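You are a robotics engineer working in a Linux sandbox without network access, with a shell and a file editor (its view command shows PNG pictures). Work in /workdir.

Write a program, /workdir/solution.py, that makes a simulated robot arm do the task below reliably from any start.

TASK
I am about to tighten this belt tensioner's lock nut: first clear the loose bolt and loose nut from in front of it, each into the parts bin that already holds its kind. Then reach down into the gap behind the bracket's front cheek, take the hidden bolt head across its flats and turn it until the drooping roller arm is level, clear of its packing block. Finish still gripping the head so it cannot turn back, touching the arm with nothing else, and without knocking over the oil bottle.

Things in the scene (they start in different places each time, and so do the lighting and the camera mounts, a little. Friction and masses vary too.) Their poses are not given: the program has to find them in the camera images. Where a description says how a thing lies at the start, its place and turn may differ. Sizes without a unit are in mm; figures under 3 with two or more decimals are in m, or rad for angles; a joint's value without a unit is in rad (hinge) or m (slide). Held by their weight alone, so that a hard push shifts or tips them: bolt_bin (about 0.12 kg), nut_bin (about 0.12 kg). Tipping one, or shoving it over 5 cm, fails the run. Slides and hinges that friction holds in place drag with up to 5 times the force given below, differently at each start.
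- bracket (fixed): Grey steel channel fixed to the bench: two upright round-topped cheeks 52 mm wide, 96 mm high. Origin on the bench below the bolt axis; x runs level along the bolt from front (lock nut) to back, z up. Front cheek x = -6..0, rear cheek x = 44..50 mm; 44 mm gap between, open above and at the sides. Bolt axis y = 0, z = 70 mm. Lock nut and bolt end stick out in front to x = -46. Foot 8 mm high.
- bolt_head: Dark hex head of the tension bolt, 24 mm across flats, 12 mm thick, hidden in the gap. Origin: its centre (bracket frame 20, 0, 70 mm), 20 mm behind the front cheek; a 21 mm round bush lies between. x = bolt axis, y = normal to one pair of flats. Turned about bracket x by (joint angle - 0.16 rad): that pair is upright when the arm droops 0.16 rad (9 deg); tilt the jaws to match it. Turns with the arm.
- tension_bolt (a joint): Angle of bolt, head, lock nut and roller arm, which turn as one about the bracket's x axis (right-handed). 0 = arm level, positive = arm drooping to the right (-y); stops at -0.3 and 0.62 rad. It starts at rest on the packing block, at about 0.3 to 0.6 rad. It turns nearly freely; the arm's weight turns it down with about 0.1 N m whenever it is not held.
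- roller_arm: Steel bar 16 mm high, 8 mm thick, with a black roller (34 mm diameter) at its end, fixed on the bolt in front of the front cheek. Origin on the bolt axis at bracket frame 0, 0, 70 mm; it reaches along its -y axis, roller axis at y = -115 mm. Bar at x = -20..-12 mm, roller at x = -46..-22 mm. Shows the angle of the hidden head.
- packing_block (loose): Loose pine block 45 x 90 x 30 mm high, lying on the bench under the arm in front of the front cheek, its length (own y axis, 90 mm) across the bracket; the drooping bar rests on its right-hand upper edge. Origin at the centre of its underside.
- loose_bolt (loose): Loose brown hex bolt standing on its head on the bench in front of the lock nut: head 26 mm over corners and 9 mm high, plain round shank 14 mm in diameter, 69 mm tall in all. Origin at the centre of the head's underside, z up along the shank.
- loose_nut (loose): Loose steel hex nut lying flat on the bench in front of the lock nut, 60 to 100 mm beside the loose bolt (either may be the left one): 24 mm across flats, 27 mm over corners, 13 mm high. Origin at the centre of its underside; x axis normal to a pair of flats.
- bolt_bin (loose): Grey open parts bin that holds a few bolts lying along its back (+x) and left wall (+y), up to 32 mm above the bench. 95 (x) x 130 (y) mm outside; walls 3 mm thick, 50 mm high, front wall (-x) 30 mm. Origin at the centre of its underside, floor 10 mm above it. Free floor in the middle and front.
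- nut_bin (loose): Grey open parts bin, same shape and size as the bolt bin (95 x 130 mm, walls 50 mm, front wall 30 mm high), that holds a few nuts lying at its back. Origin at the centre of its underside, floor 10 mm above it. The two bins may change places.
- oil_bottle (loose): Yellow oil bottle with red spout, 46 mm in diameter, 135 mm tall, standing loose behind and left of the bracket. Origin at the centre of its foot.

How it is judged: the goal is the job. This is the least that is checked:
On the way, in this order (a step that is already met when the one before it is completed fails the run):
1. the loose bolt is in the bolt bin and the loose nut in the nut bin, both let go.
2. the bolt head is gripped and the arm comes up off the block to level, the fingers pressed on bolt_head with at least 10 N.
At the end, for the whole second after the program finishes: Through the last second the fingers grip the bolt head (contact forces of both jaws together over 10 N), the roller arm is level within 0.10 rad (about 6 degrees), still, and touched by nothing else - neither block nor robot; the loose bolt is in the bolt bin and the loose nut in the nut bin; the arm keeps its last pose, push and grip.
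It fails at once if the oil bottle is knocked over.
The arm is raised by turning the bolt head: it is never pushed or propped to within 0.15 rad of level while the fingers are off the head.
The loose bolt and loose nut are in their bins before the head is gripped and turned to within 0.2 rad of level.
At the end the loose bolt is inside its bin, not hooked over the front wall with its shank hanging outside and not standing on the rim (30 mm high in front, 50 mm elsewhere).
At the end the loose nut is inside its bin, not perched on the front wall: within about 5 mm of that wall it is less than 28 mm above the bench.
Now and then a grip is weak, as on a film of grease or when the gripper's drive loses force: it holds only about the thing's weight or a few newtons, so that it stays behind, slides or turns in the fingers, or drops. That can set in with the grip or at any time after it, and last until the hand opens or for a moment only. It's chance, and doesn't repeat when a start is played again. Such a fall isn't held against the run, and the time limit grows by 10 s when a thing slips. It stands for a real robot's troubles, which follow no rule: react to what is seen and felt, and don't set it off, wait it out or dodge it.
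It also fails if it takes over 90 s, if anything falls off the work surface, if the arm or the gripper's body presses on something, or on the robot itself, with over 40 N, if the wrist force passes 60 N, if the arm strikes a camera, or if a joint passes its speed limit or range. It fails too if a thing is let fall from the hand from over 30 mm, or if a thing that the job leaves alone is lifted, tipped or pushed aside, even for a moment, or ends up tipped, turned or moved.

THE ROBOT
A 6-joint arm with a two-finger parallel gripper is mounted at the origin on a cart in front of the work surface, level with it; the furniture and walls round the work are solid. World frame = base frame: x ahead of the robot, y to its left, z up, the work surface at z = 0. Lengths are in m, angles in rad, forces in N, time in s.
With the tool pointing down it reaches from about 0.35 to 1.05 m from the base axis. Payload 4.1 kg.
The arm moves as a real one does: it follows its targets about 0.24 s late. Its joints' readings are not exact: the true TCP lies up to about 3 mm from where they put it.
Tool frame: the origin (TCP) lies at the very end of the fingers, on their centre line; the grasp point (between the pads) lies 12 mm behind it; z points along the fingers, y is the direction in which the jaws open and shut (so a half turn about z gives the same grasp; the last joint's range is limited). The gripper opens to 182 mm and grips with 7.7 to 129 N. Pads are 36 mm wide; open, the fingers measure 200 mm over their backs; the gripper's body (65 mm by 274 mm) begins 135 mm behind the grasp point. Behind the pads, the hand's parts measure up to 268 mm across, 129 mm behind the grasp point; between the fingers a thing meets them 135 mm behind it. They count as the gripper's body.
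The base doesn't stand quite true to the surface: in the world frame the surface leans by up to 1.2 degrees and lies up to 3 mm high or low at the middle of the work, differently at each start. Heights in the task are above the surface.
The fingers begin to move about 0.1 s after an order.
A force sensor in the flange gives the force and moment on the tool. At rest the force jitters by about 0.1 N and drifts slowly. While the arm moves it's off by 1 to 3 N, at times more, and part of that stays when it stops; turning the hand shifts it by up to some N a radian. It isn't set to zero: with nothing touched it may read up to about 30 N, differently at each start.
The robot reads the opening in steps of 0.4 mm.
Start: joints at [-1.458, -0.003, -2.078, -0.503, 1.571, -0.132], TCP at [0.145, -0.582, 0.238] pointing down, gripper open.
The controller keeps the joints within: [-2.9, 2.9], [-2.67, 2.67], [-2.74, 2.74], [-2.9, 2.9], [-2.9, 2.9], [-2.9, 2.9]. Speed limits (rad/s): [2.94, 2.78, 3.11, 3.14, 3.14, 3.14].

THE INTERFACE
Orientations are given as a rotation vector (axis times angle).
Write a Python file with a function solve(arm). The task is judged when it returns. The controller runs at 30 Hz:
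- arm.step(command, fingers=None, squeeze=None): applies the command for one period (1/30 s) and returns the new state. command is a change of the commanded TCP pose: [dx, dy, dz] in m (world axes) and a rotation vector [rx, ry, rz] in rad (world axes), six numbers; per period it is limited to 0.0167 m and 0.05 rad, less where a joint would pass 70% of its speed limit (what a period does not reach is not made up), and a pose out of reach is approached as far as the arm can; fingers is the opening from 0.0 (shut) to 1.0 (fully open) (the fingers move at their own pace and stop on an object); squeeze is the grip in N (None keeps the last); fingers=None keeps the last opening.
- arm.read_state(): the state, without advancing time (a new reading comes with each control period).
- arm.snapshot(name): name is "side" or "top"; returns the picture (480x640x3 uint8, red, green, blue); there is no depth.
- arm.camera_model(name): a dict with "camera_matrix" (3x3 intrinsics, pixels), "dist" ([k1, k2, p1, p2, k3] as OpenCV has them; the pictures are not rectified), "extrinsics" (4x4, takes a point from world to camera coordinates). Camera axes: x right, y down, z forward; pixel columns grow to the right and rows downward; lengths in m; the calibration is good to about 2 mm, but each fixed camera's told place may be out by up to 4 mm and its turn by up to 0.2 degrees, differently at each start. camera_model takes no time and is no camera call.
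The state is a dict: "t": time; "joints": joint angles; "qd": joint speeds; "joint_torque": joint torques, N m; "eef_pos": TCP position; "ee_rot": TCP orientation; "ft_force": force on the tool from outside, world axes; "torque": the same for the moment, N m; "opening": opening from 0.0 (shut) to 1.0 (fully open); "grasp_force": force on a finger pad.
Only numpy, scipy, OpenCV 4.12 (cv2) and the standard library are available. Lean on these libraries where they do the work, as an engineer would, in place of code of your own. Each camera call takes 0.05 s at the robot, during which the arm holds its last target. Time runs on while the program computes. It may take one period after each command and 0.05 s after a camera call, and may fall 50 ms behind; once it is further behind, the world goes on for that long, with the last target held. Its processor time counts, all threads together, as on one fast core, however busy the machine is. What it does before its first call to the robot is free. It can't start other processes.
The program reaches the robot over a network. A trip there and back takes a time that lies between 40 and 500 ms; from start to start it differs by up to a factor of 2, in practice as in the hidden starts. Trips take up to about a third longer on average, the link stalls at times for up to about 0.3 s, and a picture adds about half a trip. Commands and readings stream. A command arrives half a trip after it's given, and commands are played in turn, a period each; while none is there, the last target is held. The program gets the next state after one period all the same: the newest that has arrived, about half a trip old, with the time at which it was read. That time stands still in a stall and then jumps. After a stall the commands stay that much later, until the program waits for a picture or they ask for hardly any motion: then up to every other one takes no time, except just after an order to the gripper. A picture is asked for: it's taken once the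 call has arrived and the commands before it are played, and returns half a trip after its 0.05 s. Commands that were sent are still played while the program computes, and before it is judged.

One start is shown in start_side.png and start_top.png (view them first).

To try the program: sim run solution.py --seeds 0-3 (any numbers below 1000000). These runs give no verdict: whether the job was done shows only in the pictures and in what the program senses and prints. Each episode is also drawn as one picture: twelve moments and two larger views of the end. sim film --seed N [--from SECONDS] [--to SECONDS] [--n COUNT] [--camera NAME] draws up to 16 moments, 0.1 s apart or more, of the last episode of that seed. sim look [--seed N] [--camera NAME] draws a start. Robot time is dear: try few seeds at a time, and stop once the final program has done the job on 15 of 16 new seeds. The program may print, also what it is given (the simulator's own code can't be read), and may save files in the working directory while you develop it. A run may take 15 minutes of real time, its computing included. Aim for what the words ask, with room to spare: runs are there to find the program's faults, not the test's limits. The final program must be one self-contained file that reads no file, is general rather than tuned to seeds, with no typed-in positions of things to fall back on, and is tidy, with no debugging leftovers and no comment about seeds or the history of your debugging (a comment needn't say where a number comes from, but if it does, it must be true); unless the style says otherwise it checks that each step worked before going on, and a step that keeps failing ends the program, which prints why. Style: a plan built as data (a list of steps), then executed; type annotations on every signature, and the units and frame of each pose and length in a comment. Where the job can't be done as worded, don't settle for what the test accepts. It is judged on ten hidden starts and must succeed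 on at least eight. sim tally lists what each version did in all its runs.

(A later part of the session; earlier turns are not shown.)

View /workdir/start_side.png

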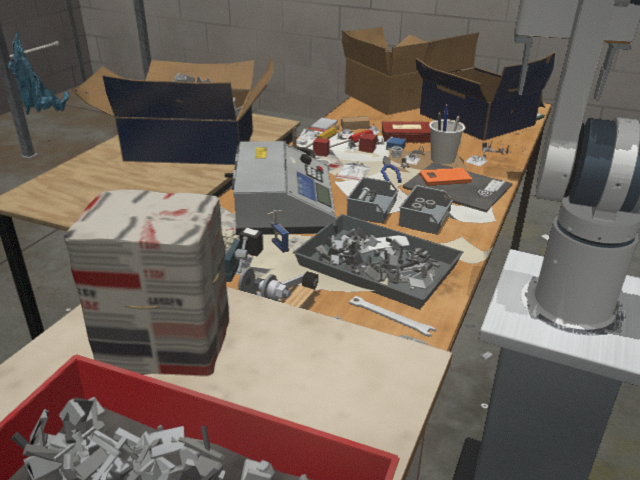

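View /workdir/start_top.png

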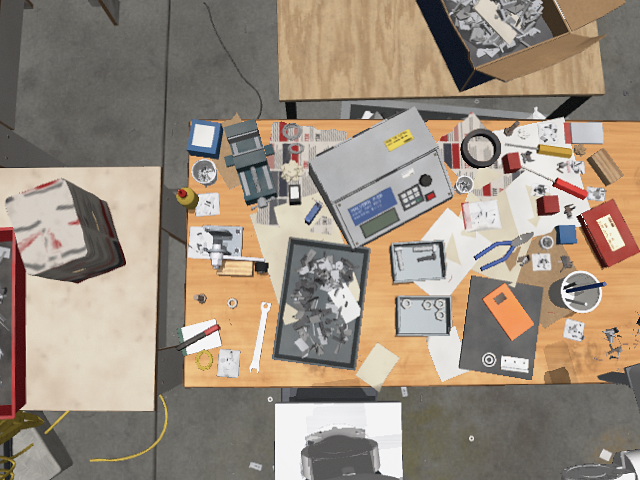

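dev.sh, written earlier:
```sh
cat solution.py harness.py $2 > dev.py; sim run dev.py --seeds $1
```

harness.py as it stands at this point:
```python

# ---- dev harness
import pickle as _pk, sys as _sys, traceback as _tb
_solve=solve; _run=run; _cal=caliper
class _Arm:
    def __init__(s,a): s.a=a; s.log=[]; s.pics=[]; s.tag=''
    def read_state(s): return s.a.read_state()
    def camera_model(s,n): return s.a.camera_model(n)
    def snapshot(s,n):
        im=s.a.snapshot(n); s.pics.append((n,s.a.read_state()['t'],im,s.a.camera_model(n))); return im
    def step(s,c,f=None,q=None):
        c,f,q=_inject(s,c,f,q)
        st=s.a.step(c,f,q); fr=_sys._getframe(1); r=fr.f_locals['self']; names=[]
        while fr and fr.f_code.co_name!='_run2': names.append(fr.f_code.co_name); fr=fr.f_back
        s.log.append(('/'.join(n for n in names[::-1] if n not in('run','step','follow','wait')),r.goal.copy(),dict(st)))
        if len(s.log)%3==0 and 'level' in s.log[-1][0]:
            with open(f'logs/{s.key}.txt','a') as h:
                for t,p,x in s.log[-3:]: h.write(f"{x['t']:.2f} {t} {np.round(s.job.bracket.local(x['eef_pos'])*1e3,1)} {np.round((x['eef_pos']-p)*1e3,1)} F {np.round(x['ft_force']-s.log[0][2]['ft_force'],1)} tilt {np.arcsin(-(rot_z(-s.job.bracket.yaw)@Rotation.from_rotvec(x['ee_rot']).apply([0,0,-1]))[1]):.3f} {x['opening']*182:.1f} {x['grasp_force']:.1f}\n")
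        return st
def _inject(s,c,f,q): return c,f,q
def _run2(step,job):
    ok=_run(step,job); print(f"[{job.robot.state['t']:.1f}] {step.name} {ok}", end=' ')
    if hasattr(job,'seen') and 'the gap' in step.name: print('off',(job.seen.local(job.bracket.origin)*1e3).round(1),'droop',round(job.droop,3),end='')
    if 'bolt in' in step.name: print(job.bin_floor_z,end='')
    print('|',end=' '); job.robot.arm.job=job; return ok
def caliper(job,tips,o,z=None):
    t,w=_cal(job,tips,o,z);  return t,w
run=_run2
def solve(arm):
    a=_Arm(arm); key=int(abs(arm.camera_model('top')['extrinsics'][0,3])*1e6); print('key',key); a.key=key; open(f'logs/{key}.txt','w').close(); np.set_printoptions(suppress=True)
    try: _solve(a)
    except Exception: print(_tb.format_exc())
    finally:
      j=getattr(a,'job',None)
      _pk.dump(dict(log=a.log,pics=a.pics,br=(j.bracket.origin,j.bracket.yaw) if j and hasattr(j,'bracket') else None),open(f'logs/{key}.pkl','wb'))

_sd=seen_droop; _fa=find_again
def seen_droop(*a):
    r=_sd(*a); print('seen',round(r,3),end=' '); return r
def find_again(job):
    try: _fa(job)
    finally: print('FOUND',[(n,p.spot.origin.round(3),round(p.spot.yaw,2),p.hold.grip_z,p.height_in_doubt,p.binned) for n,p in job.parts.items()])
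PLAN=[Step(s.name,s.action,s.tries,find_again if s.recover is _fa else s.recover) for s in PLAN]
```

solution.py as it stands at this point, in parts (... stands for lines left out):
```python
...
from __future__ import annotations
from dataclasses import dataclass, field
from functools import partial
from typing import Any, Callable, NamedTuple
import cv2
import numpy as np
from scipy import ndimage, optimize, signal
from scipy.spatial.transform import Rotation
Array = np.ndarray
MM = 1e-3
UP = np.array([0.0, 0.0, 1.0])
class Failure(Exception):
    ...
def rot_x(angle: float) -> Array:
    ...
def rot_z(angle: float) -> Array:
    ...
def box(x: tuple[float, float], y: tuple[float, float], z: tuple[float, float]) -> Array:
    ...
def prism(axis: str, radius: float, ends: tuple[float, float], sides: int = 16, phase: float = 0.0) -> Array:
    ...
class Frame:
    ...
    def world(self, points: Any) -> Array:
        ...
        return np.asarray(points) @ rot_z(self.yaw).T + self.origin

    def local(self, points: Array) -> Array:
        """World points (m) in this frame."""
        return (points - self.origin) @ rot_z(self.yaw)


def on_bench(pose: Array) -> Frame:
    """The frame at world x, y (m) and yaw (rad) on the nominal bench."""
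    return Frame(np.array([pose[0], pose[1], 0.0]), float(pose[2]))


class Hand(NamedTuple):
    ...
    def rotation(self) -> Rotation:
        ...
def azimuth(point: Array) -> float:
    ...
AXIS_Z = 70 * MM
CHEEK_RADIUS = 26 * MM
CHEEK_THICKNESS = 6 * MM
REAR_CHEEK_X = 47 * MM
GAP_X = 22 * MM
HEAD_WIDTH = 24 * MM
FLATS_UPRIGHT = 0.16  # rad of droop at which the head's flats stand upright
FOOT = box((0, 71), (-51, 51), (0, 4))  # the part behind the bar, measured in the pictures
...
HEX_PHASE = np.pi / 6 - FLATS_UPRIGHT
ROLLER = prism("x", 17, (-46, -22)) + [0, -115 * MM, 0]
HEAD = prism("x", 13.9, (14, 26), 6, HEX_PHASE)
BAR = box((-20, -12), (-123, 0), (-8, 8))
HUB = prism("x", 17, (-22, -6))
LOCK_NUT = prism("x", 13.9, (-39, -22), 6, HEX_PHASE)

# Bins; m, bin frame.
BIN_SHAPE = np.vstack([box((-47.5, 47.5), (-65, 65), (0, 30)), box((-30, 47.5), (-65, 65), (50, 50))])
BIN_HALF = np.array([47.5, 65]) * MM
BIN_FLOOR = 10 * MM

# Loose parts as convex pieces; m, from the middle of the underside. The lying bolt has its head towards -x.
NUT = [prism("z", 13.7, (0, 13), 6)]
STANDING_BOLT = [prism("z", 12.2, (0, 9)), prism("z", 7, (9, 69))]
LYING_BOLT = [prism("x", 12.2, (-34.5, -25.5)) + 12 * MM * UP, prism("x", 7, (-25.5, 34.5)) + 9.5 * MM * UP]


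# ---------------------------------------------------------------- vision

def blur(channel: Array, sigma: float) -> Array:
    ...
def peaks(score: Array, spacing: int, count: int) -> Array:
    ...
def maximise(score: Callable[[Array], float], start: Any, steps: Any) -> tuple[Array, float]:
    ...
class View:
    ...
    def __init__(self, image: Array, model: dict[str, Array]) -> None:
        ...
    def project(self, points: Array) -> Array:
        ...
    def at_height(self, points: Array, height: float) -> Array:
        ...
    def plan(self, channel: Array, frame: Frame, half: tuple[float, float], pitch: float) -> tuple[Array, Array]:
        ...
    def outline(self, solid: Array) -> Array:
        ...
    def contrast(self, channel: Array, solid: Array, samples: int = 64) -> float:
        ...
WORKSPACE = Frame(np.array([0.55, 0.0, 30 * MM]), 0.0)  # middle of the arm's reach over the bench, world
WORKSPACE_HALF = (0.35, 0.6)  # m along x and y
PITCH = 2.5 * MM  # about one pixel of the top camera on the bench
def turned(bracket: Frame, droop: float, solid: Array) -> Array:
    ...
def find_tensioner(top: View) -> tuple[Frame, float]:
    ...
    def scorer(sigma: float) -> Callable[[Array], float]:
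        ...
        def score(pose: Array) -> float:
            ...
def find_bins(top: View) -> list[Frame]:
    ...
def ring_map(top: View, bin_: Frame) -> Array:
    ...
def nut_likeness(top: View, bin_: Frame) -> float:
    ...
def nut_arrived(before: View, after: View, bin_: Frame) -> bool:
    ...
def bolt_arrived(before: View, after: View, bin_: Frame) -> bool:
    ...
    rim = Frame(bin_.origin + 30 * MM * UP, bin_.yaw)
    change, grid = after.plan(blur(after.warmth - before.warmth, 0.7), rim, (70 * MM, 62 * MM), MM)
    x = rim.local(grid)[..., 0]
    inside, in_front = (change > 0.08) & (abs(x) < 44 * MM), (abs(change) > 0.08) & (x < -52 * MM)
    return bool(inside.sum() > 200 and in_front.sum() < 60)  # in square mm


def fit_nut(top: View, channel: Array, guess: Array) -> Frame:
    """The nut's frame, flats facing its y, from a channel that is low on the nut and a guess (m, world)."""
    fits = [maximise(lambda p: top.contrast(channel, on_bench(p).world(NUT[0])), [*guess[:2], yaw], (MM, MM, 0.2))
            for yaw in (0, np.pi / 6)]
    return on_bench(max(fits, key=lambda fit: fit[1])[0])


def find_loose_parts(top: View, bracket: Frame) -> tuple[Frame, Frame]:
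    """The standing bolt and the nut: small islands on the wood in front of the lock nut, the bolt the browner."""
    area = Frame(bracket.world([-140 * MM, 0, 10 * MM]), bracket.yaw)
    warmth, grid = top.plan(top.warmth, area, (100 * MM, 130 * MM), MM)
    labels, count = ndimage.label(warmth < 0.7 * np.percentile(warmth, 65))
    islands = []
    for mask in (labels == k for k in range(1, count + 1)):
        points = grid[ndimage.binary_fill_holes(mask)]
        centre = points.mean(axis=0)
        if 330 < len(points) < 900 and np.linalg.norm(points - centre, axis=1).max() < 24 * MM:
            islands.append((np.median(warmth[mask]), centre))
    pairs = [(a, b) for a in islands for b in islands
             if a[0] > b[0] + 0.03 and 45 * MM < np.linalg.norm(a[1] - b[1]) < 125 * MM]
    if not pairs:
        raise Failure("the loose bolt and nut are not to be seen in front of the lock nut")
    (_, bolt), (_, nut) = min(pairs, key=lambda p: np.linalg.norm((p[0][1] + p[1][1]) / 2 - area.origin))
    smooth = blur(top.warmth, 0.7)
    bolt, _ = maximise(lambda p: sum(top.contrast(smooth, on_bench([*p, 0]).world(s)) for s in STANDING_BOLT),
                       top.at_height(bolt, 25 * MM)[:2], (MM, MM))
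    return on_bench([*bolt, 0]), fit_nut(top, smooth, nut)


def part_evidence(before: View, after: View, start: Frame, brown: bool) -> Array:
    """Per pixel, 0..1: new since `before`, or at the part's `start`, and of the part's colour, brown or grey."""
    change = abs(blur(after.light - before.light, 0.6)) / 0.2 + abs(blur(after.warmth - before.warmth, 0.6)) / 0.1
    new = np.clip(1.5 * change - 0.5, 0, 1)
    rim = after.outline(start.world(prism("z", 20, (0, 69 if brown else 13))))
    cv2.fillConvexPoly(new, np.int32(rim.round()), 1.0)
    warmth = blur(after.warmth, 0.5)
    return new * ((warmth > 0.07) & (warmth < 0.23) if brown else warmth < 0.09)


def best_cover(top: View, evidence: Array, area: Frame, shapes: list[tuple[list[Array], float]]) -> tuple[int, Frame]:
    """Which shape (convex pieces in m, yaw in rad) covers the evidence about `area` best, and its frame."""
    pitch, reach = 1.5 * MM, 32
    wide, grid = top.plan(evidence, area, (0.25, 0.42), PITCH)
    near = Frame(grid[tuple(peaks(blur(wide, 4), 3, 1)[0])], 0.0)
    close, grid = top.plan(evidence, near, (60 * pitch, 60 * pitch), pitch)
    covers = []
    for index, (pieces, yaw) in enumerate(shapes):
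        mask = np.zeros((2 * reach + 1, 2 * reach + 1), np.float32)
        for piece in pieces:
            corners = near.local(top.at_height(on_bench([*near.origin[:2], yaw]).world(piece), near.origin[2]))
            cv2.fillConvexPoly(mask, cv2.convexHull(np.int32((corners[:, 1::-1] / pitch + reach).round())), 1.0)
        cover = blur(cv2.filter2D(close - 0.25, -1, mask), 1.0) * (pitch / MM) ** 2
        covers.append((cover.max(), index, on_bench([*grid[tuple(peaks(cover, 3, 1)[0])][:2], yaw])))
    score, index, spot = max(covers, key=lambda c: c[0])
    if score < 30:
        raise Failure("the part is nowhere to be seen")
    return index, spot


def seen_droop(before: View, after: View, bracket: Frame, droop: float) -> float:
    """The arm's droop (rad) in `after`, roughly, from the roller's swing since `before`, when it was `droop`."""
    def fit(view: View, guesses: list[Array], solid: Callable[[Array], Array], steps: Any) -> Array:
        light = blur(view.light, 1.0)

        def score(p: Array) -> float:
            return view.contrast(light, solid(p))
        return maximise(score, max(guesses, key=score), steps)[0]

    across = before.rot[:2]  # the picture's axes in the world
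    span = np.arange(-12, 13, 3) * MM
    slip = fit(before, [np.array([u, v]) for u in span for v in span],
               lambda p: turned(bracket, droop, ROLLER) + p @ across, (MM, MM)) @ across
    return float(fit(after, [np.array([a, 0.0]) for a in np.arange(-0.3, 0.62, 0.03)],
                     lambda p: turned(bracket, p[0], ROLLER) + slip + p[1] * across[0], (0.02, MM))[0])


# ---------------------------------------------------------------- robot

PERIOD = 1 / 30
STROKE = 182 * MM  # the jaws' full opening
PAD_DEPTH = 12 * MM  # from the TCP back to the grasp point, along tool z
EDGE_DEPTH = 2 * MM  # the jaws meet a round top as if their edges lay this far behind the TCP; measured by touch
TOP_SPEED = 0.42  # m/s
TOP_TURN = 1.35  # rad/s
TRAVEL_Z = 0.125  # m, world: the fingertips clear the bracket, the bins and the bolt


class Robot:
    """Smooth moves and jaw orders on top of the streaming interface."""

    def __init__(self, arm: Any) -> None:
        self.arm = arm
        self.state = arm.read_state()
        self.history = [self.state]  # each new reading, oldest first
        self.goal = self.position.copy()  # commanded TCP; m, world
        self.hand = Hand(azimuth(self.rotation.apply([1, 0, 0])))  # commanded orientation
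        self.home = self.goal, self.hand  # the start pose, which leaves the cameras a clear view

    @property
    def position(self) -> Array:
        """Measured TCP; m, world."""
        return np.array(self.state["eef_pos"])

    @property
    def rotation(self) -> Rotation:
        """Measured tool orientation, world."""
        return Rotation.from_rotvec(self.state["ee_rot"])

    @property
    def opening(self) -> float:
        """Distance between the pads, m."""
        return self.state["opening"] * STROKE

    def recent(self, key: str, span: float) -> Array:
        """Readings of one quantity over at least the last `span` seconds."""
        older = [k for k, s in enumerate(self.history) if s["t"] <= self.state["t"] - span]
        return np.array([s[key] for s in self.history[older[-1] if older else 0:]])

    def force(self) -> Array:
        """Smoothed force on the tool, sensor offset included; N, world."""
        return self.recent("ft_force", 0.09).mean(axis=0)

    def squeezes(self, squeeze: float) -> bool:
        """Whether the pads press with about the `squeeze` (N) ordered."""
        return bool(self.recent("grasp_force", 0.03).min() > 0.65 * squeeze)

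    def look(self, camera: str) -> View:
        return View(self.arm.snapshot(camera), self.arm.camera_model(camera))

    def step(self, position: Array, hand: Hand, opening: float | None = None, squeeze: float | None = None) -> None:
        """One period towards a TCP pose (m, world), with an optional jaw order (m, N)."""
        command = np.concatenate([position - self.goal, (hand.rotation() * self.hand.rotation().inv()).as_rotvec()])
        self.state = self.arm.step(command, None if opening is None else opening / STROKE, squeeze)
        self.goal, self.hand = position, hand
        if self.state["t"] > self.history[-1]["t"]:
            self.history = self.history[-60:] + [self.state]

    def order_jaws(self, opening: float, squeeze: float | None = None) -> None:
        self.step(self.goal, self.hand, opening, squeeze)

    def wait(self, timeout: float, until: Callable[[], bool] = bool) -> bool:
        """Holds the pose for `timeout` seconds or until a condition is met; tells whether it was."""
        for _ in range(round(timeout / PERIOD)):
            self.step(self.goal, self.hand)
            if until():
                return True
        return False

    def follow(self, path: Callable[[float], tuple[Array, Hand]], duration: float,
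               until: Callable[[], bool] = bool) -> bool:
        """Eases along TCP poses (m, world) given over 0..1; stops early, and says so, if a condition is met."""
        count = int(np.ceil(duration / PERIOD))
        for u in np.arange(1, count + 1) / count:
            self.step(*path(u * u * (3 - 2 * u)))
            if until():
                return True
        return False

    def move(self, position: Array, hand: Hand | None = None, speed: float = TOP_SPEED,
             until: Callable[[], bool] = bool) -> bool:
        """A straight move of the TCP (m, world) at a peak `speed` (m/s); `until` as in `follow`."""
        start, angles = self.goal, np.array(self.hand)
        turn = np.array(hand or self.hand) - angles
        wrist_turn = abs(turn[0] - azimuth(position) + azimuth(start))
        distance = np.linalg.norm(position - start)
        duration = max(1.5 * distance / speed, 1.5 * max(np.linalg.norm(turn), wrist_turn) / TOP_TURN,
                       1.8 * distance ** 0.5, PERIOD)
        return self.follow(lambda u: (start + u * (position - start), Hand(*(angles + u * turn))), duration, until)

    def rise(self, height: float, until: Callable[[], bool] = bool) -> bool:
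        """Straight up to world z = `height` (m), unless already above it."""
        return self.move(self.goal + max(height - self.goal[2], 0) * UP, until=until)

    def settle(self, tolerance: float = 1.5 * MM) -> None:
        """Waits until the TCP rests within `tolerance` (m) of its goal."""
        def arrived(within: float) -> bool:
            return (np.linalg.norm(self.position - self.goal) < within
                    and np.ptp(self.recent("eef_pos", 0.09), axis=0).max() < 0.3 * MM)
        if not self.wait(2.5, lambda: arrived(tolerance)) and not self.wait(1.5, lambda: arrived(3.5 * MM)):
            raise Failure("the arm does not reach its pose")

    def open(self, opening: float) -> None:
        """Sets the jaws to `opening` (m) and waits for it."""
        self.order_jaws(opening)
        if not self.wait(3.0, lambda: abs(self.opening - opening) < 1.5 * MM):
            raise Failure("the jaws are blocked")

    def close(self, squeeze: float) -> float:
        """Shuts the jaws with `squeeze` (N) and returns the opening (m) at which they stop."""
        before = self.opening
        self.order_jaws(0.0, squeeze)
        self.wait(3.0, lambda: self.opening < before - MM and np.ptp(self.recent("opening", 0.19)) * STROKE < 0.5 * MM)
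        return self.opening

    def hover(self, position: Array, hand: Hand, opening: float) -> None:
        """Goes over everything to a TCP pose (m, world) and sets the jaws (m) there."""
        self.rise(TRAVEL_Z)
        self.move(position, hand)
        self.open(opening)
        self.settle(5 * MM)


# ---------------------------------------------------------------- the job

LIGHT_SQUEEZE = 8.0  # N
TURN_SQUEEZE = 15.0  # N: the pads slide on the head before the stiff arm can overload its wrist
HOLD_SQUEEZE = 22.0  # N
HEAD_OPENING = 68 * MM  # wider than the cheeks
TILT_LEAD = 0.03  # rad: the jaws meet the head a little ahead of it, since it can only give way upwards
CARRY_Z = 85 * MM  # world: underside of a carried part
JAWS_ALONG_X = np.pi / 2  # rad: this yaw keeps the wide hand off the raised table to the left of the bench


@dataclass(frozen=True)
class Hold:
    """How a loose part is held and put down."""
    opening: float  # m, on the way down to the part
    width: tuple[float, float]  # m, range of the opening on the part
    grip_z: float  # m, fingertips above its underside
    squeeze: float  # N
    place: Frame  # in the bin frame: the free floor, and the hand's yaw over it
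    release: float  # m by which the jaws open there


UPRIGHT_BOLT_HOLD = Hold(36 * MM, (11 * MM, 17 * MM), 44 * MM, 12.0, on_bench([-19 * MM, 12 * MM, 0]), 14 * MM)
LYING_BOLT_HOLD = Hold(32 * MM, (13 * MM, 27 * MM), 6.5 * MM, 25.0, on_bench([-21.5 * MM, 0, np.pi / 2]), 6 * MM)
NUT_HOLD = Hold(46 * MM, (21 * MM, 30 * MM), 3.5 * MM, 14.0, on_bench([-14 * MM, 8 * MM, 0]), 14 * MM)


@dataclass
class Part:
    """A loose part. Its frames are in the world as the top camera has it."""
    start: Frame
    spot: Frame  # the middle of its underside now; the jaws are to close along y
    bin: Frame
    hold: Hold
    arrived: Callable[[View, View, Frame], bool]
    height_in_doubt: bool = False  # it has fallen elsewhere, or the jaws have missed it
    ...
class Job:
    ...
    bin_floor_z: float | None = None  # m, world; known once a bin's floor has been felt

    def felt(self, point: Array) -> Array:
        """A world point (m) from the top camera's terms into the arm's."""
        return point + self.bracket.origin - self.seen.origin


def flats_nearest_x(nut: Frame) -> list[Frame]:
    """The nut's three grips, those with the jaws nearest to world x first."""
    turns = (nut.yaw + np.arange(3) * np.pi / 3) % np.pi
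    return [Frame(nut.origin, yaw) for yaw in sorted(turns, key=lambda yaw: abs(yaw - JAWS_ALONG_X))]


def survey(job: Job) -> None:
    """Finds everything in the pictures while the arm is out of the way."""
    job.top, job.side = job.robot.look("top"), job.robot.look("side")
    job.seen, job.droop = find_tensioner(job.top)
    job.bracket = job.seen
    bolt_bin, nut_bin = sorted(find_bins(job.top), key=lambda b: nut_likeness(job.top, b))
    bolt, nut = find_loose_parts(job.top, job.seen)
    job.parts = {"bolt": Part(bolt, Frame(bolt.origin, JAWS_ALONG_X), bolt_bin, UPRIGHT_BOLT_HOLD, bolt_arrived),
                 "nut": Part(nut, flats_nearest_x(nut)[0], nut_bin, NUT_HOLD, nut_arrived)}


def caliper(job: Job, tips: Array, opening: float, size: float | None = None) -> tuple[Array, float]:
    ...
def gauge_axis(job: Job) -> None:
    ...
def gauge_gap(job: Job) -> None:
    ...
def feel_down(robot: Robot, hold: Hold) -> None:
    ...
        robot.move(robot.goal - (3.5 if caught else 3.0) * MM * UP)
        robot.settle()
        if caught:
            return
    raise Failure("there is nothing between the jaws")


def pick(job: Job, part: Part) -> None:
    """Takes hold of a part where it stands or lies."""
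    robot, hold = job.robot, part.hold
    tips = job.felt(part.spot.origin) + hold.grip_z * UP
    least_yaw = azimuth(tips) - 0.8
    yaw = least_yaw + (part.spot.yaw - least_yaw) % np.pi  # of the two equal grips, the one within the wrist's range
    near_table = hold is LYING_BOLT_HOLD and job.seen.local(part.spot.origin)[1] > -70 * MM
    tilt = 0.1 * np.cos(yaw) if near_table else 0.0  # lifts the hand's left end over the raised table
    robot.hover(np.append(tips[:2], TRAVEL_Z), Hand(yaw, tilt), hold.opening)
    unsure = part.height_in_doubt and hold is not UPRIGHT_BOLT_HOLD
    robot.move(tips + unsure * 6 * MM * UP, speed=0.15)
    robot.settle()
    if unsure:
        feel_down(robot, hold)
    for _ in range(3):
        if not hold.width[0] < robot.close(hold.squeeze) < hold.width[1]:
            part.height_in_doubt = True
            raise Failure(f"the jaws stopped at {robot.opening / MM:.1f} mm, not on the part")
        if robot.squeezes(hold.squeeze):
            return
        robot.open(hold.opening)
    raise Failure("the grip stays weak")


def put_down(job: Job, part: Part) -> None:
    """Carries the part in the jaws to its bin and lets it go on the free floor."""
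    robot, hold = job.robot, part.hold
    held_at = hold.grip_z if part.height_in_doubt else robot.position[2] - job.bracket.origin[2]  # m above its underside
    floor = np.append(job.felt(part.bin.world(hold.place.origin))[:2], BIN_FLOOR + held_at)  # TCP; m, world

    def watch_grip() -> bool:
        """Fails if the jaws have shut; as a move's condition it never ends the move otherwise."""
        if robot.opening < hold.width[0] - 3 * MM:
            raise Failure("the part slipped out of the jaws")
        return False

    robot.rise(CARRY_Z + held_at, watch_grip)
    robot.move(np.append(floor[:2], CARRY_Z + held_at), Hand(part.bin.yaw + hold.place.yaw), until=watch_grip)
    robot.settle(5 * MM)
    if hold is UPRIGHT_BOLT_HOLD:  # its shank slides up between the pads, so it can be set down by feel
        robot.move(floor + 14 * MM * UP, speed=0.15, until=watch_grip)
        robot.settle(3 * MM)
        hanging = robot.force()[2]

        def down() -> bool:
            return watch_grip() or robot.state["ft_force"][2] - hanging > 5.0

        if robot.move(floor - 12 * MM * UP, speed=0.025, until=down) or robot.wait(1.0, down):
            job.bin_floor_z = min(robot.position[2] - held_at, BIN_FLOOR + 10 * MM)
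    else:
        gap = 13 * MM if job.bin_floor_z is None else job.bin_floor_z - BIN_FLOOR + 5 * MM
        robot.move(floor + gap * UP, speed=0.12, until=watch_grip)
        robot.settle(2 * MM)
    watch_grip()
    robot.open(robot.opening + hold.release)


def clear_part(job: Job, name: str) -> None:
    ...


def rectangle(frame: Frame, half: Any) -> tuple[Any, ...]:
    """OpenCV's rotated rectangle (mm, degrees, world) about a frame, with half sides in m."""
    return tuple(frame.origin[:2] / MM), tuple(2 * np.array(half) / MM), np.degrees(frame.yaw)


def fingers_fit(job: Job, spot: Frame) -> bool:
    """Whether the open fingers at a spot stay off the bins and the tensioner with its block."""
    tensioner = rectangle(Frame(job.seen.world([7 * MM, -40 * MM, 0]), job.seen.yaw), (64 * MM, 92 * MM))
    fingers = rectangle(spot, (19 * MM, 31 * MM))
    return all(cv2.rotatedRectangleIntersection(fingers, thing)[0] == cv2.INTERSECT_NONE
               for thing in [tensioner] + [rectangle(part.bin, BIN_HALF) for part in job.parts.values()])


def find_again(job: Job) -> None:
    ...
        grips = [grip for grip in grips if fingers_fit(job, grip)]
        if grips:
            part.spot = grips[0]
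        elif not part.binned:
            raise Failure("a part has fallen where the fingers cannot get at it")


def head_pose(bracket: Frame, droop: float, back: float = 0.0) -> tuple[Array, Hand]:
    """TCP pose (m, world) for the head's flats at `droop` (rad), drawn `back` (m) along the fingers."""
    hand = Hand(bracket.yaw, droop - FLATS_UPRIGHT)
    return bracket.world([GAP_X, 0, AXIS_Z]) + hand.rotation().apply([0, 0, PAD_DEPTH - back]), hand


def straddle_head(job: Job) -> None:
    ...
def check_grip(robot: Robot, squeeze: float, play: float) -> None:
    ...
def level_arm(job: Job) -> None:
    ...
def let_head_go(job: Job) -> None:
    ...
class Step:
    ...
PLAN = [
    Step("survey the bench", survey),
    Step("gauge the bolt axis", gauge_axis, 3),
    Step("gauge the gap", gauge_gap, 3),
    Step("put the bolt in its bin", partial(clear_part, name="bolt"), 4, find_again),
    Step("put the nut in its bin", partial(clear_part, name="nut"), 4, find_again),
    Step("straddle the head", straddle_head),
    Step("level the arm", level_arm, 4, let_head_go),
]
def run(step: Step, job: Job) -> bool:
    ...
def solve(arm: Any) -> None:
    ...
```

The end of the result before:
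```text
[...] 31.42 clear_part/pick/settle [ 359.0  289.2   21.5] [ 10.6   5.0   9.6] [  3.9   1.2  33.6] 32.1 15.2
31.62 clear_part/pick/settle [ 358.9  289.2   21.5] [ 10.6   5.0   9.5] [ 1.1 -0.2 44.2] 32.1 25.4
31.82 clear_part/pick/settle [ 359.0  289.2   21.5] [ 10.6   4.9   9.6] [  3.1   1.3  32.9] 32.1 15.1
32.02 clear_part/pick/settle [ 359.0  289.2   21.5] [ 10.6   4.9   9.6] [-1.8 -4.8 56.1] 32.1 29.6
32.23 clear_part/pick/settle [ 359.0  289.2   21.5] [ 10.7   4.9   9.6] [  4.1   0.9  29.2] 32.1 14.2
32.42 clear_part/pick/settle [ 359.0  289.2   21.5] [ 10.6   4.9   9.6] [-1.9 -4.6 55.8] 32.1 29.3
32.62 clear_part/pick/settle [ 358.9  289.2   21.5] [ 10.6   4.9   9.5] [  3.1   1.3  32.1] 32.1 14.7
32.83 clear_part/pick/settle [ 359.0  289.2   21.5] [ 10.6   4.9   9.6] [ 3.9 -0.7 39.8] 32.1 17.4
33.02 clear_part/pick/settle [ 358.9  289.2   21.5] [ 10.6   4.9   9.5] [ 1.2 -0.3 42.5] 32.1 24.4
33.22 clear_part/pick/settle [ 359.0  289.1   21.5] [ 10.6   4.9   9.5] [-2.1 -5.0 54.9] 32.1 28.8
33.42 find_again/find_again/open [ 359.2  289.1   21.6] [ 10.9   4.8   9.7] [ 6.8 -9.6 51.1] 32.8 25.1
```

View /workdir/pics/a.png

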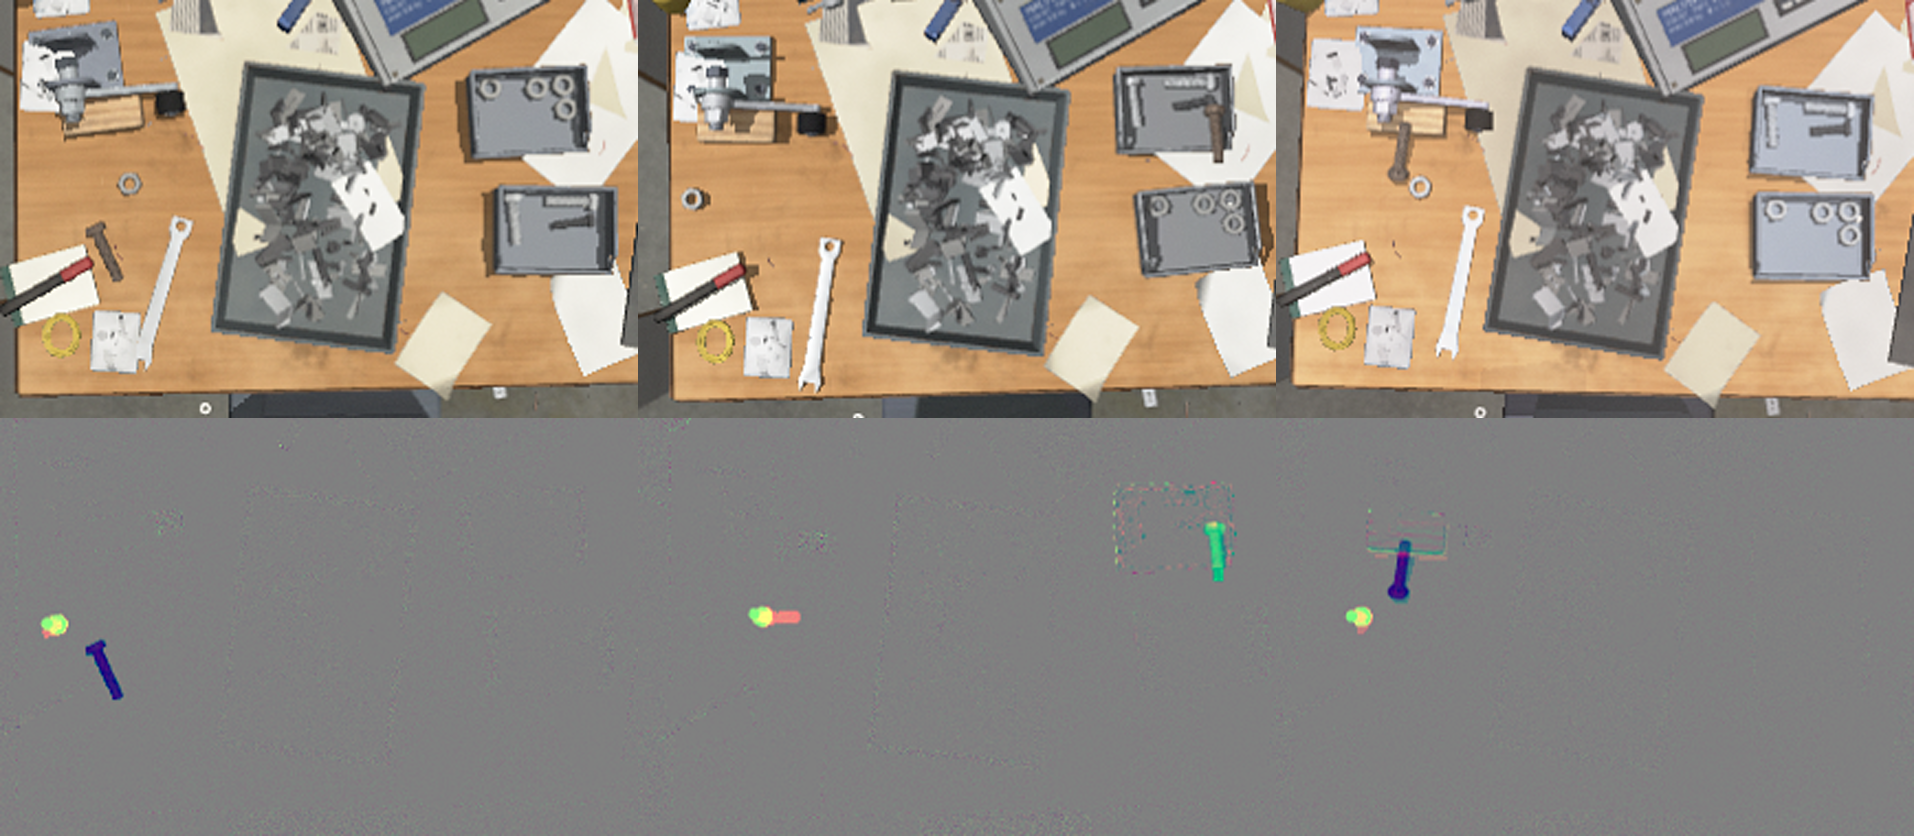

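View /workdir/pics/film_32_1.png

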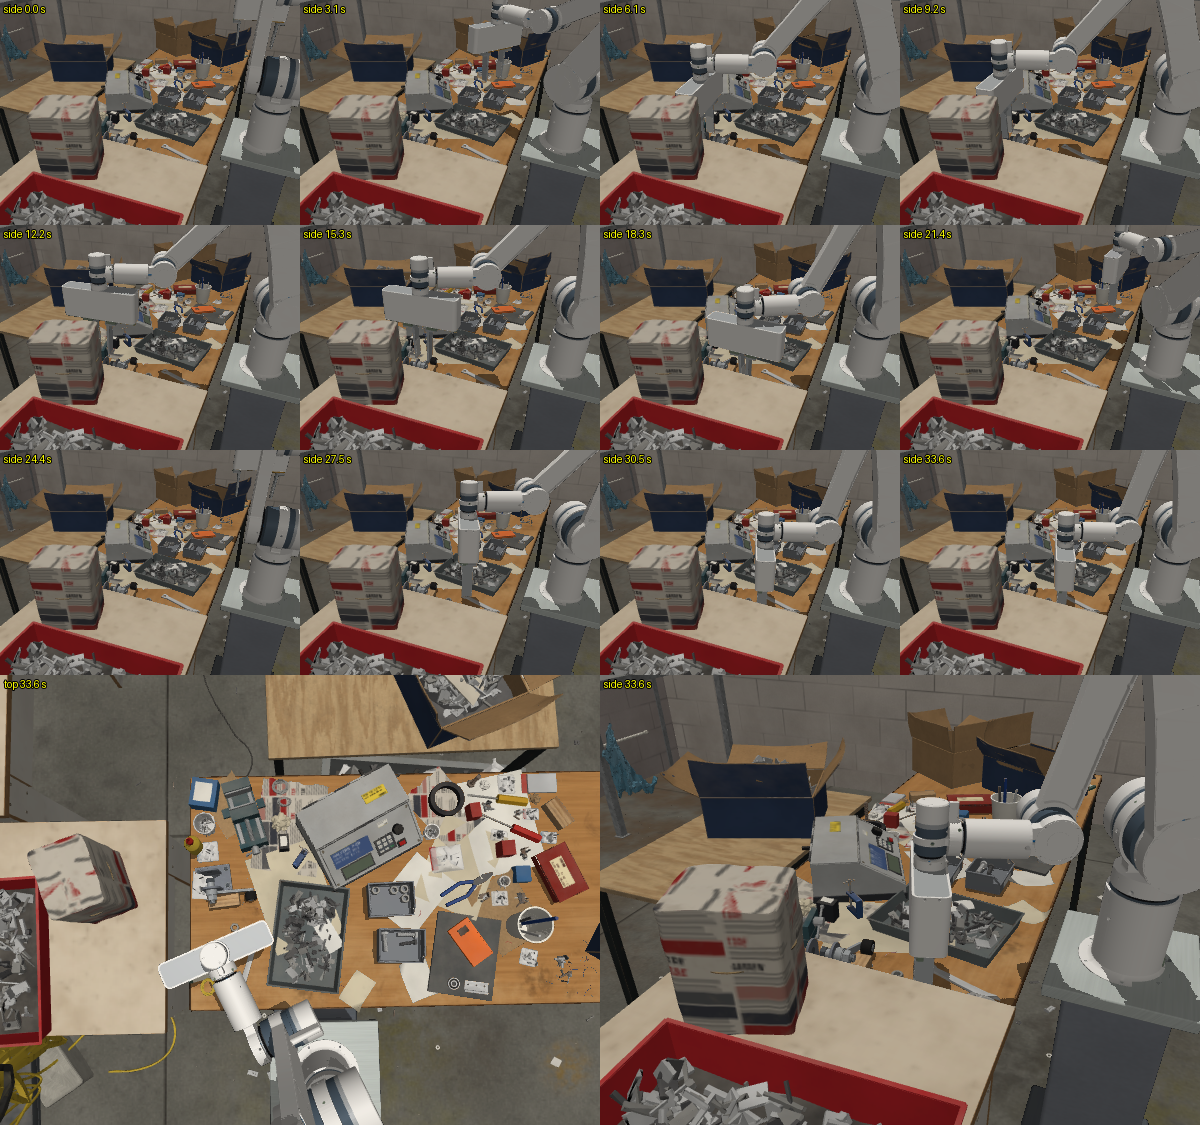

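```bash
cd /workdir; python3 - <<'E'
s=open('solution.py').read()
def rep(a,b,n=1):
    global s
    assert s.count(a)==n,(a,s.count(a)); s=s.replace(a,b)
def between(a,b,new):
    global s
    i=s.index(a); j=s.index(b,i) if b else len(s); s=s[:i]+new+s[j:]
between("def fit_nut","def find_loose_parts","")
between("def flats_nearest_x","def survey","")
rep('NUT = [prism("z", 13.7, (0, 13), 6)]','NUT = [prism("z", 13, (0, 13))]')
between("    bolt, _ = maximise(lambda p: sum(top","def part_evidence",'''
    def fit(pieces: list[Array], guess: Array) -> Frame:
        xy, _ = maximise(lambda p: sum(top.contrast(smooth, on_bench([*p, 0]).world(s)) for s in pieces),
                         guess[:2], (MM, MM))
        return on_bench([*xy, 0])

    return fit(STANDING_BOLT, top.at_height(bolt, 25 * MM)), fit(NUT, nut)


''')
rep("def on_bench(pose: Array)","def on_bench(pose: Any)")
rep('''def best_cover(''','''def clutter(top: View, grip: Frame, opening: float) -> float:
    """How much of the bench under the open (m) fingertips shows edges of things, 0..1; the jaws are along y."""
    light, grid = top.plan(top.light, Frame(grip.origin + 10 * MM * UP, grip.yaw), (22 * MM, opening / 2 + 14 * MM), MM)
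    edges = np.hypot(*np.gradient(light)) > 0.04
    return float(edges[abs(grip.local(grid)[..., 1]) > opening / 2].mean())


def best_cover(''')
rep("UPRIGHT_BOLT_HOLD = Hold(36 * MM","UPRIGHT_BOLT_HOLD = Hold(44 * MM")
rep("on_bench([-21.5 * MM, 0, np.pi / 2])","on_bench([-21.5 * MM, -8 * MM, np.pi / 2])")
rep("CARRY_Z = 85","CARRY_Z = 80")
rep('''    start: Frame
    spot: Frame  # the middle of its underside now; the jaws are to close along y
    bin: Frame
''','''    start: Frame
    grip: Frame  # on the bench under the place to grip it now; the jaws are to close along y
    bin: Frame
''')
rep('''    height_in_doubt: bool''','''    off_centre: float = 0.0  # m along the grip's x, from the part's middle to the grip
    bumped: list[Frame] = field(default_factory=list)  # grips at which the fingers came down on something
    height_in_doubt: bool''')
rep("Part(nut, flats_nearest_x(nut)[0],","Part(nut, Frame(nut.origin, JAWS_ALONG_X),")
rep('''        return point + self.bracket.origin - self.seen.origin
''','''        return point + self.bracket.origin - self.seen.origin

    def near_table(self, point: Array) -> bool:
        """Whether a world point (m) is at the tensioner's end of the bench, beside the raised table."""
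        return bool(point[1] > self.seen.origin[1] - 70 * MM)
''')
between("def pick","    for _ in range(3):\n        if not hold.width",'''def pick(job: Job, part: Part) -> None:
    """Takes hold of a part where it stands or lies."""
    robot, hold = job.robot, part.hold
    feel = part.height_in_doubt and hold is not UPRIGHT_BOLT_HOLD
    tips = job.felt(part.grip.origin) + (hold.grip_z + feel * 6 * MM) * UP
    least_yaw = azimuth(tips) - 0.8
    yaw = least_yaw + (part.grip.yaw - least_yaw) % np.pi  # of the two equal grips, the one within the wrist's range
    tilt = 0.1 * np.cos(yaw) if job.near_table(tips) else 0.0  # lifts the hand's left end over the raised table
    robot.hover(np.append(tips[:2], TRAVEL_Z), Hand(yaw, tilt), hold.opening)
    free = robot.force()[2]

    def bumps() -> bool:
        return robot.state["ft_force"][2] - free > 12.0

    if part.height_in_doubt:
        robot.move(np.append(tips[:2], 60 * MM))
    if robot.move(tips, speed=0.04 if part.height_in_doubt else 0.15, until=bumps) or robot.wait(0.6, bumps):
        robot.rise(robot.position[2] + 20 * MM)
        part.bumped.append(part.grip)
        part.height_in_doubt = True
        raise Failure("the fingers came down on something")
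    robot.settle()
    if feel:
        feel_down(robot, hold)
''')
rep('''    floor = np.append(job.felt(part.bin.world(hold.place.origin))[:2], BIN_FLOOR + held_at)  # TCP; m, world
''','''    place = hold.place.world([part.off_centre * np.cos(robot.hand.yaw - part.grip.yaw), 0, 0])
    floor = np.append(job.felt(part.bin.world(place))[:2], BIN_FLOOR + held_at)  # TCP; m, world
''')
between("def fingers_fit","def head_pose",'''def fingers_fit(job: Job, part: Part, grip: Frame) -> bool:
    """Whether the open fingers at a grip stay off the bins, the tensioner with its block, and earlier bumps."""
    tensioner = rectangle(Frame(job.seen.world([7 * MM, -40 * MM, 0]), job.seen.yaw), (64 * MM, 92 * MM))
    things = [tensioner] + [rectangle(other.bin, BIN_HALF) for other in job.parts.values()]
    fingers = rectangle(grip, (19 * MM, part.hold.opening / 2 + 10 * MM))
    return (all(cv2.rotatedRectangleIntersection(fingers, thing)[0] == cv2.INTERSECT_NONE for thing in things)
            and not any(np.linalg.norm(grip.origin - bump.origin) < 12 * MM and abs(np.sin(grip.yaw - bump.yaw)) < 0.3
                        for bump in part.bumped))


def find_part(job: Job, part: Part, top: View) -> None:
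    """Finds a part by what has changed in the picture and, unless it is in its bin, chooses a free grip on it."""
    bolt = job.parts["bolt"]
    evidence = part_evidence(job.top, top, part.start, brown=part is bolt)
    area = Frame((part.start.origin + part.bin.origin) / 2 + 10 * MM * UP, 0.0)
    if part is bolt:
        lying = [(LYING_BOLT, yaw) for yaw in np.arange(48) * np.pi / 24]
        pieces, spot = best_cover(top, evidence, area, [(STANDING_BOLT, 0.0)] + lying)
        part.hold = LYING_BOLT_HOLD if pieces is LYING_BOLT else UPRIGHT_BOLT_HOLD
    else:
        cv2.fillConvexPoly(evidence, np.int32(top.outline(bolt.bin.world(BIN_SHAPE))), 0.0)  # the bolt's shadow
        pieces, spot = best_cover(top, evidence, area, [(NUT, 0.0)])
    part.binned = bool((abs(part.bin.local(spot.world(np.vstack(pieces)))[:, :2]) < BIN_HALF + 4 * MM).all())
    if part.binned:
        return
    if pieces is LYING_BOLT or np.linalg.norm(spot.origin - part.start.origin) > 30 * MM:
        part.height_in_doubt = True
    if pieces is LYING_BOLT:
        grips = [(x, Frame(spot.world([x, 0, 0]), spot.yaw)) for x in MM * np.array([2, -16, 12, -24])]
    else:
        turns = [0.0] if job.near_table(spot.origin) else np.pi * np.array([0, 0.5, 0.25, 0.75])
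        grips = [(0.0, Frame(spot.origin, JAWS_ALONG_X + turn)) for turn in turns]
    costs = [clutter(top, grip, part.hold.opening) + 0.03 * rank if fingers_fit(job, part, grip) else np.inf
             for rank, (_, grip) in enumerate(grips)]
    if np.isinf(min(costs)):
        raise Failure("a part has fallen where the fingers cannot get at it")
    part.off_centre, part.grip = grips[int(np.argmin(costs))]


def find_again(job: Job) -> None:
    """After a mishap, goes back to the start pose and looks for the parts that are not in their bins."""
    robot = job.robot
    if robot.squeezes(LIGHT_SQUEEZE / 2):
        robot.open(robot.opening + 6 * MM)
    robot.hover(*robot.home, STROKE)
    top = robot.look("top")
    for part in job.parts.values():
        if not part.binned:
            find_part(job, part, top)


''')
rep('''def best_cover(top: View, evidence: Array, area: Frame, shapes: list[tuple[list[Array], float]]) -> tuple[int, Frame]:
    """Which shape (convex pieces in m, yaw in rad) covers the evidence about `area` best, and its frame."""''','''def best_cover(top: View, evidence: Array, area: Frame,
               shapes: list[tuple[list[Array], float]]) -> tuple[list[Array], Frame]:
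    """Of some shapes (convex pieces in m, yaw in rad), the one that best covers the evidence about `area`, and where."""''')
rep("for index, (pieces, yaw) in enumerate(shapes):","for pieces, yaw in shapes:")
rep("(cover.max(), index, ","(cover.max(), pieces, ");rep("score, index, spot =","score, pieces, spot =");rep("return index, spot","return pieces, spot")
open('solution.py','w').write(s)
E
sed -i 's/p\.spot/p.grip/g; s/p.hold.grip_z/p.off_centre/' harness.py; grep -n "\.spot" solution.py; sh dev.sh 1 inj.py; sh dev.sh 6 inj.py
```

```text
seed 1: ran (65.59 s, 0.66 s of it while the program computed)
  peaks (forces smoothed over 0.04 s; joint_speed as a share of its limit): {'wrist_N': 36.9, 'joint_speed': 0.46}
  printed:
    key 77498
    [0.0] survey the bench True | [9.5] gauge the bolt axis True | [14.2] gauge the gap True off [ 0.4 -5.1 -0.6] droop 0.457| INJECT bolt
    put the bolt in its bin, try 1 of 4: the part slipped out of the jaws
    FOUND [('bolt', array([0.396, 0.309, 0.   ]), 1.57, 0.0, True, False), ('nut', array([0.429, 0.262, 0.   ]), 1.57, 0.0, False, False)]
    [38.9] put the bolt in its bin True 0.010818814660776901| [49.9] put the nut in its bin True | [53.6] straddle the head True | INJECT head
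    seen 0.459 level the arm, try 1 of 4: the jaws are 30.2 mm apart, not flat on the head
    seen 0.1 [64.2] level the arm True | Done: bolt and nut are in their bins, and the arm is held level by the bolt head.
seed 1 drawn, picture: /workdir/pics/film_34_1.png
1 run
seed 6: ran (37.48 s, 0.82 s of it while the program computed)
  peaks (forces smoothed over 0.04 s; joint_speed as a share of its limit): {'wrist_N': 26.46, 'joint_speed': 0.41}
  printed:
    key 54522
    [0.0] survey the bench True | [9.1] gauge the bolt axis True | [13.7] gauge the gap True off [-3.4 -0.3  2.2] droop 0.461| INJECT bolt
    put the bolt in its bin, try 1 of 4: the part slipped out of the jaws
    FOUND [('bolt', array([0.454, 0.268, 0.   ]), 6.15, np.float64(-0.016), True, False), ('nut', array([0.425, 0.244, 0.   ]), 1.57, 0.0, False, False)]
    put the bolt in its bin, try 2 of 4: the fingers came down on something
    FOUND [('bolt', array([0.454, 0.268, 0.   ]), 6.15, np.float64(-0.016), True, False), ('nut', array([0.425, 0.244, 0.   ]), 1.57, 0.0, False, False)]
    put the bolt in its bin, try 3 of 4: a part has fallen where the fingers cannot get at it
    FOUND [('bolt', array([0.454, 0.268, 0.   ]), 6.15, np.float64(-0.016), True, False), ('nut', array([0.425, 0.244, 0.   ]), 1.57, 0.0, False, False)]
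    put the bolt in its bin, try 4 of 4: a part has fallen where the fingers cannot get at it
    [35.8] put the bolt in its bin False None| Stopped: could not put the bolt in its bin.
seed 6 drawn, picture: /workdir/pics/film_35_6.png
1 run
```

```bash
cd /workdir; awk 'NR%12==0' logs/77498.txt | tail -28; python3 t4.py 77498; python3 -c "
import cv2; im=cv2.imread('pics/a.png')[:, :960]; cv2.imwrite('pics/a.png',cv2.resize(im,None,fx=2,fy=2))"
```

View /workdir/pics/a.png

```text
53.98 level_arm/close [22.   3.  59.3] [-0.  -0.1  0.8] F [-0.3  7.5  3.1] tilt 0.268 24.0 16.3
54.37 level_arm [22.   3.  59.3] [-0.  -0.1  0.9] F [0.5 5.1 1.3] tilt 0.268 24.0 15.0
54.77 level_arm [21.8  2.9 58.8] [-0.3  0.4  0.5] F [16.9  4.7 24.9] tilt 0.252 24.0 15.0
55.17 level_arm [21.7  2.4 57.4] [-0.4  0.9 -0.7] F [ 3.6  1.8 30.8] tilt 0.189 24.0 15.0
55.58 level_arm [21.8  1.2 57.1] [-0.3  0.9 -0.9] F [ 3.2  3.7 32.2] tilt 0.096 24.0 15.0
55.97 level_arm [17.7 -2.1 54.5] [-4.2 -1.7 -3.5] F [ 2.1  3.7 -0.1] tilt -0.008 29.8 0.4
56.38 level_arm [21.8 -1.5 58.9] [-0.2  0.2  0.8] F [ 0.6  4.5 -0. ] tilt -0.096 30.2 0.0
56.77 level_arm [22.  -2.1 58.8] [-0.  -0.2  0.7] F [0.8 4.6 0.1] tilt -0.149 30.2 0.0
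57.34 level_arm [22.  -2.5 58.9] [ 0.1 -0.5  0.7] F [ 0.8  4.9 -0.3] tilt -0.160 30.2 0.0
60.54 level_arm/close [22.   2.7 59.2] [ 0.1 -0.5  0.7] F [0.8 3.6 0.5] tilt 0.267 56.1 0.0
60.95 level_arm [22.   3.  59.3] [ 0.  -0.1  0.9] F [ 2.2  5.  -1.5] tilt 0.268 24.0 15.0
61.34 level_arm [22.   3.  59.3] [-0.   0.2  0.9] F [ 1.9  5.8 -1.3] tilt 0.268 24.0 15.0
61.74 level_arm [22.2  2.7 58.4] [0.1 0.7 0.3] F [-6.4 15.1 34. ] tilt 0.239 24.0 15.0
62.15 level_arm [22.4  1.7 57.8] [ 0.3  1.  -0.2] F [-5.7 17.9 33. ] tilt 0.155 24.0 15.0
62.55 level_arm [22.5  0.4 57.4] [ 0.4  0.9 -0.6] F [-2.2 21.2 26.4] tilt 0.055 24.0 15.0
62.94 level_arm [22.4 -0.9 58.4] [0.3 0.5 0.3] F [13.9 29.7 -5.6] tilt -0.039 24.0 15.0
63.35 level_arm [22.5 -1.8 58.6] [0.5 0.2 0.4] F [ 7.7 26.7  2.8] tilt -0.111 24.0 15.0
63.75 level_arm [22.6 -2.1 58.6] [ 0.6 -0.1  0.5] F [ 6.6 26.   5. ] tilt -0.138 24.0 22.0
77498 0.457 block [-33.  -24.5   0. ] 0.422 seen 0.1
```

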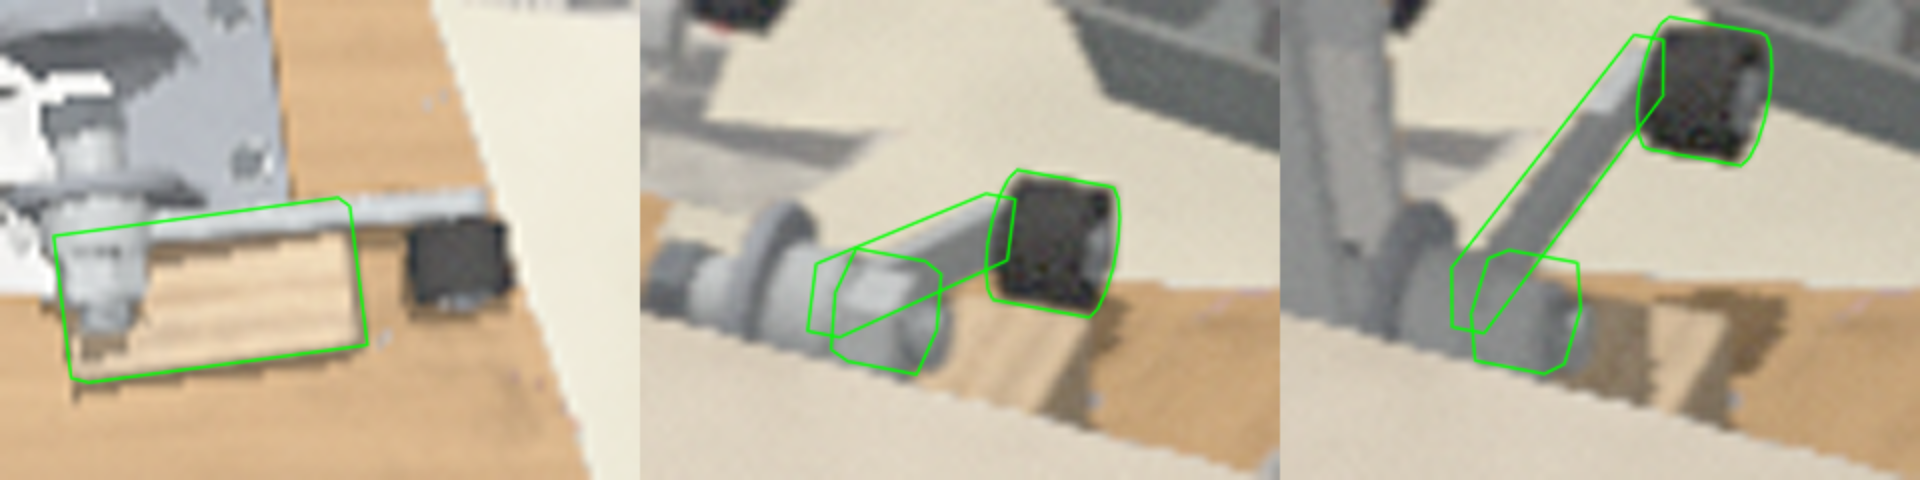

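```bash
cd /workdir; tail -32 logs/77498.txt | awk 'NR%3==0'; python3 - <<'E'
import pickle,numpy as np
from solution import *
d=pickle.load(open('logs/77498.pkl','rb'))
for t,g,s in d['log']:
    if 'level' in t and int(s['t']*30)%8==0: print(round(s['t'],1),s['torque'].round(2),s['ft_force'].round(1))
E
```

```text
63.08 level_arm [22.4 -1.2 58.5] [0.4 0.4 0.3] F [10.8 28.2 -1.2] tilt -0.068 24.0 15.0
63.17 level_arm [22.5 -1.5 58.5] [0.4 0.3 0.4] F [10.1 28.4  0. ] tilt -0.085 24.0 15.0
63.27 level_arm [22.5 -1.7 58.5] [0.5 0.2 0.4] F [ 9.  26.9  1.8] tilt -0.101 24.0 15.0
63.38 level_arm [22.5 -1.8 58.6] [0.5 0.1 0.4] F [ 7.5 26.6  3.7] tilt -0.115 24.0 15.0
63.48 level_arm [22.5 -1.9 58.6] [0.5 0.  0.4] F [ 6.8 26.3  3.7] tilt -0.125 24.0 15.0
63.58 level_arm [22.6 -2.  58.6] [ 0.6 -0.   0.5] F [ 6.4 26.   4.5] tilt -0.132 24.0 22.0
63.68 level_arm [22.6 -2.1 58.6] [ 0.6 -0.1  0.5] F [ 6.4 26.1  4.9] tilt -0.136 24.0 22.0
63.77 level_arm [22.6 -2.1 58.6] [ 0.6 -0.1  0.5] F [ 6.9 26.3  4.6] tilt -0.138 24.0 22.0
64.05 level_arm [22.6 -2.1 58.6] [ 0.6 -0.1  0.5] F [ 6.8 26.8  4.6] tilt -0.139 24.0 22.0
64.15 level_arm [22.6 -2.1 58.6] [ 0.6 -0.1  0.5] F [ 7.  26.7  4.3] tilt -0.139 24.0 22.0
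53.6 [-0.56  0.02 -0.16] [  3.1 -11.2  -5.6]
53.9 [-0.56  0.02 -0.17] [  3.1 -11.7  -5.9]
54.4 [-0.17  0.01 -0.22] [ 3.  -9.6 -5.8]
54.7 [ 0.5  -1.46 -0.63] [ 10.1 -13.5  14.3]
54.9 [ 0.8  -0.67 -0.43] [  7.1 -14.2  23.5]
55.2 [ 0.73 -0.37 -0.27] [  5.4 -13.   24.1]
55.5 [ 0.48 -0.04 -0.19] [  4.5 -12.5  25.9]
55.7 [ 0.59 -0.76 -0.18] [  6.7 -10.2  21.1]
56.0 [-0.02  0.12 -0.16] [  3.4 -10.7  -6.6]
56.0 [-0.    0.11 -0.17] [  2.8 -10.6  -6.5]
56.3 [ 0.09  0.1  -0.16] [  3.1 -10.8  -7.1]
56.8 [ 0.24  0.12 -0.17] [  3.1 -10.3  -6.6]
56.8 [ 0.24  0.13 -0.17] [  2.9 -10.5  -6.7]
57.1 [ 0.25  0.13 -0.17] [  2.9 -10.1  -7. ]
57.3 [ 0.25  0.13 -0.16] [  3.1 -10.1  -7.2]
60.5 [-0.56  0.03 -0.18] [  3.1 -11.3  -6.4]
60.8 [-0.31 -0.39 -0.33] [  4.6 -10.   -8.2]
61.1 [-0.33 -0.39 -0.33] [ 4.6 -9.9 -8.4]
61.3 [-0.06 -0.31 -0.32] [ 4.1 -9.1 -8.3]
61.6 [4.51 3.29 0.59] [-7.5 -1.7 27. ]
61.9 [4.95 2.48 0.2 ] [-4.5  1.1 27.5]
62.1 [4.94 2.23 0.07] [-3.5  3.  26.1]
62.4 [ 4.88  2.02 -0.06] [-2.7  4.6 24.8]
62.7 [ 6.33 -1.92 -0.42] [11.1 11.7 -0.3]
62.9 [ 7.14 -3.49 -0.3 ] [ 16.1  14.8 -12.5]
63.2 [ 6.57 -2.18 -0.14] [11.9 12.9 -6. ]
63.5 [ 6.16 -1.5  -0.1 ] [ 9.  11.4 -3.3]
63.8 [ 6.12 -1.42 -0.08] [ 8.9 11.  -2. ]
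```

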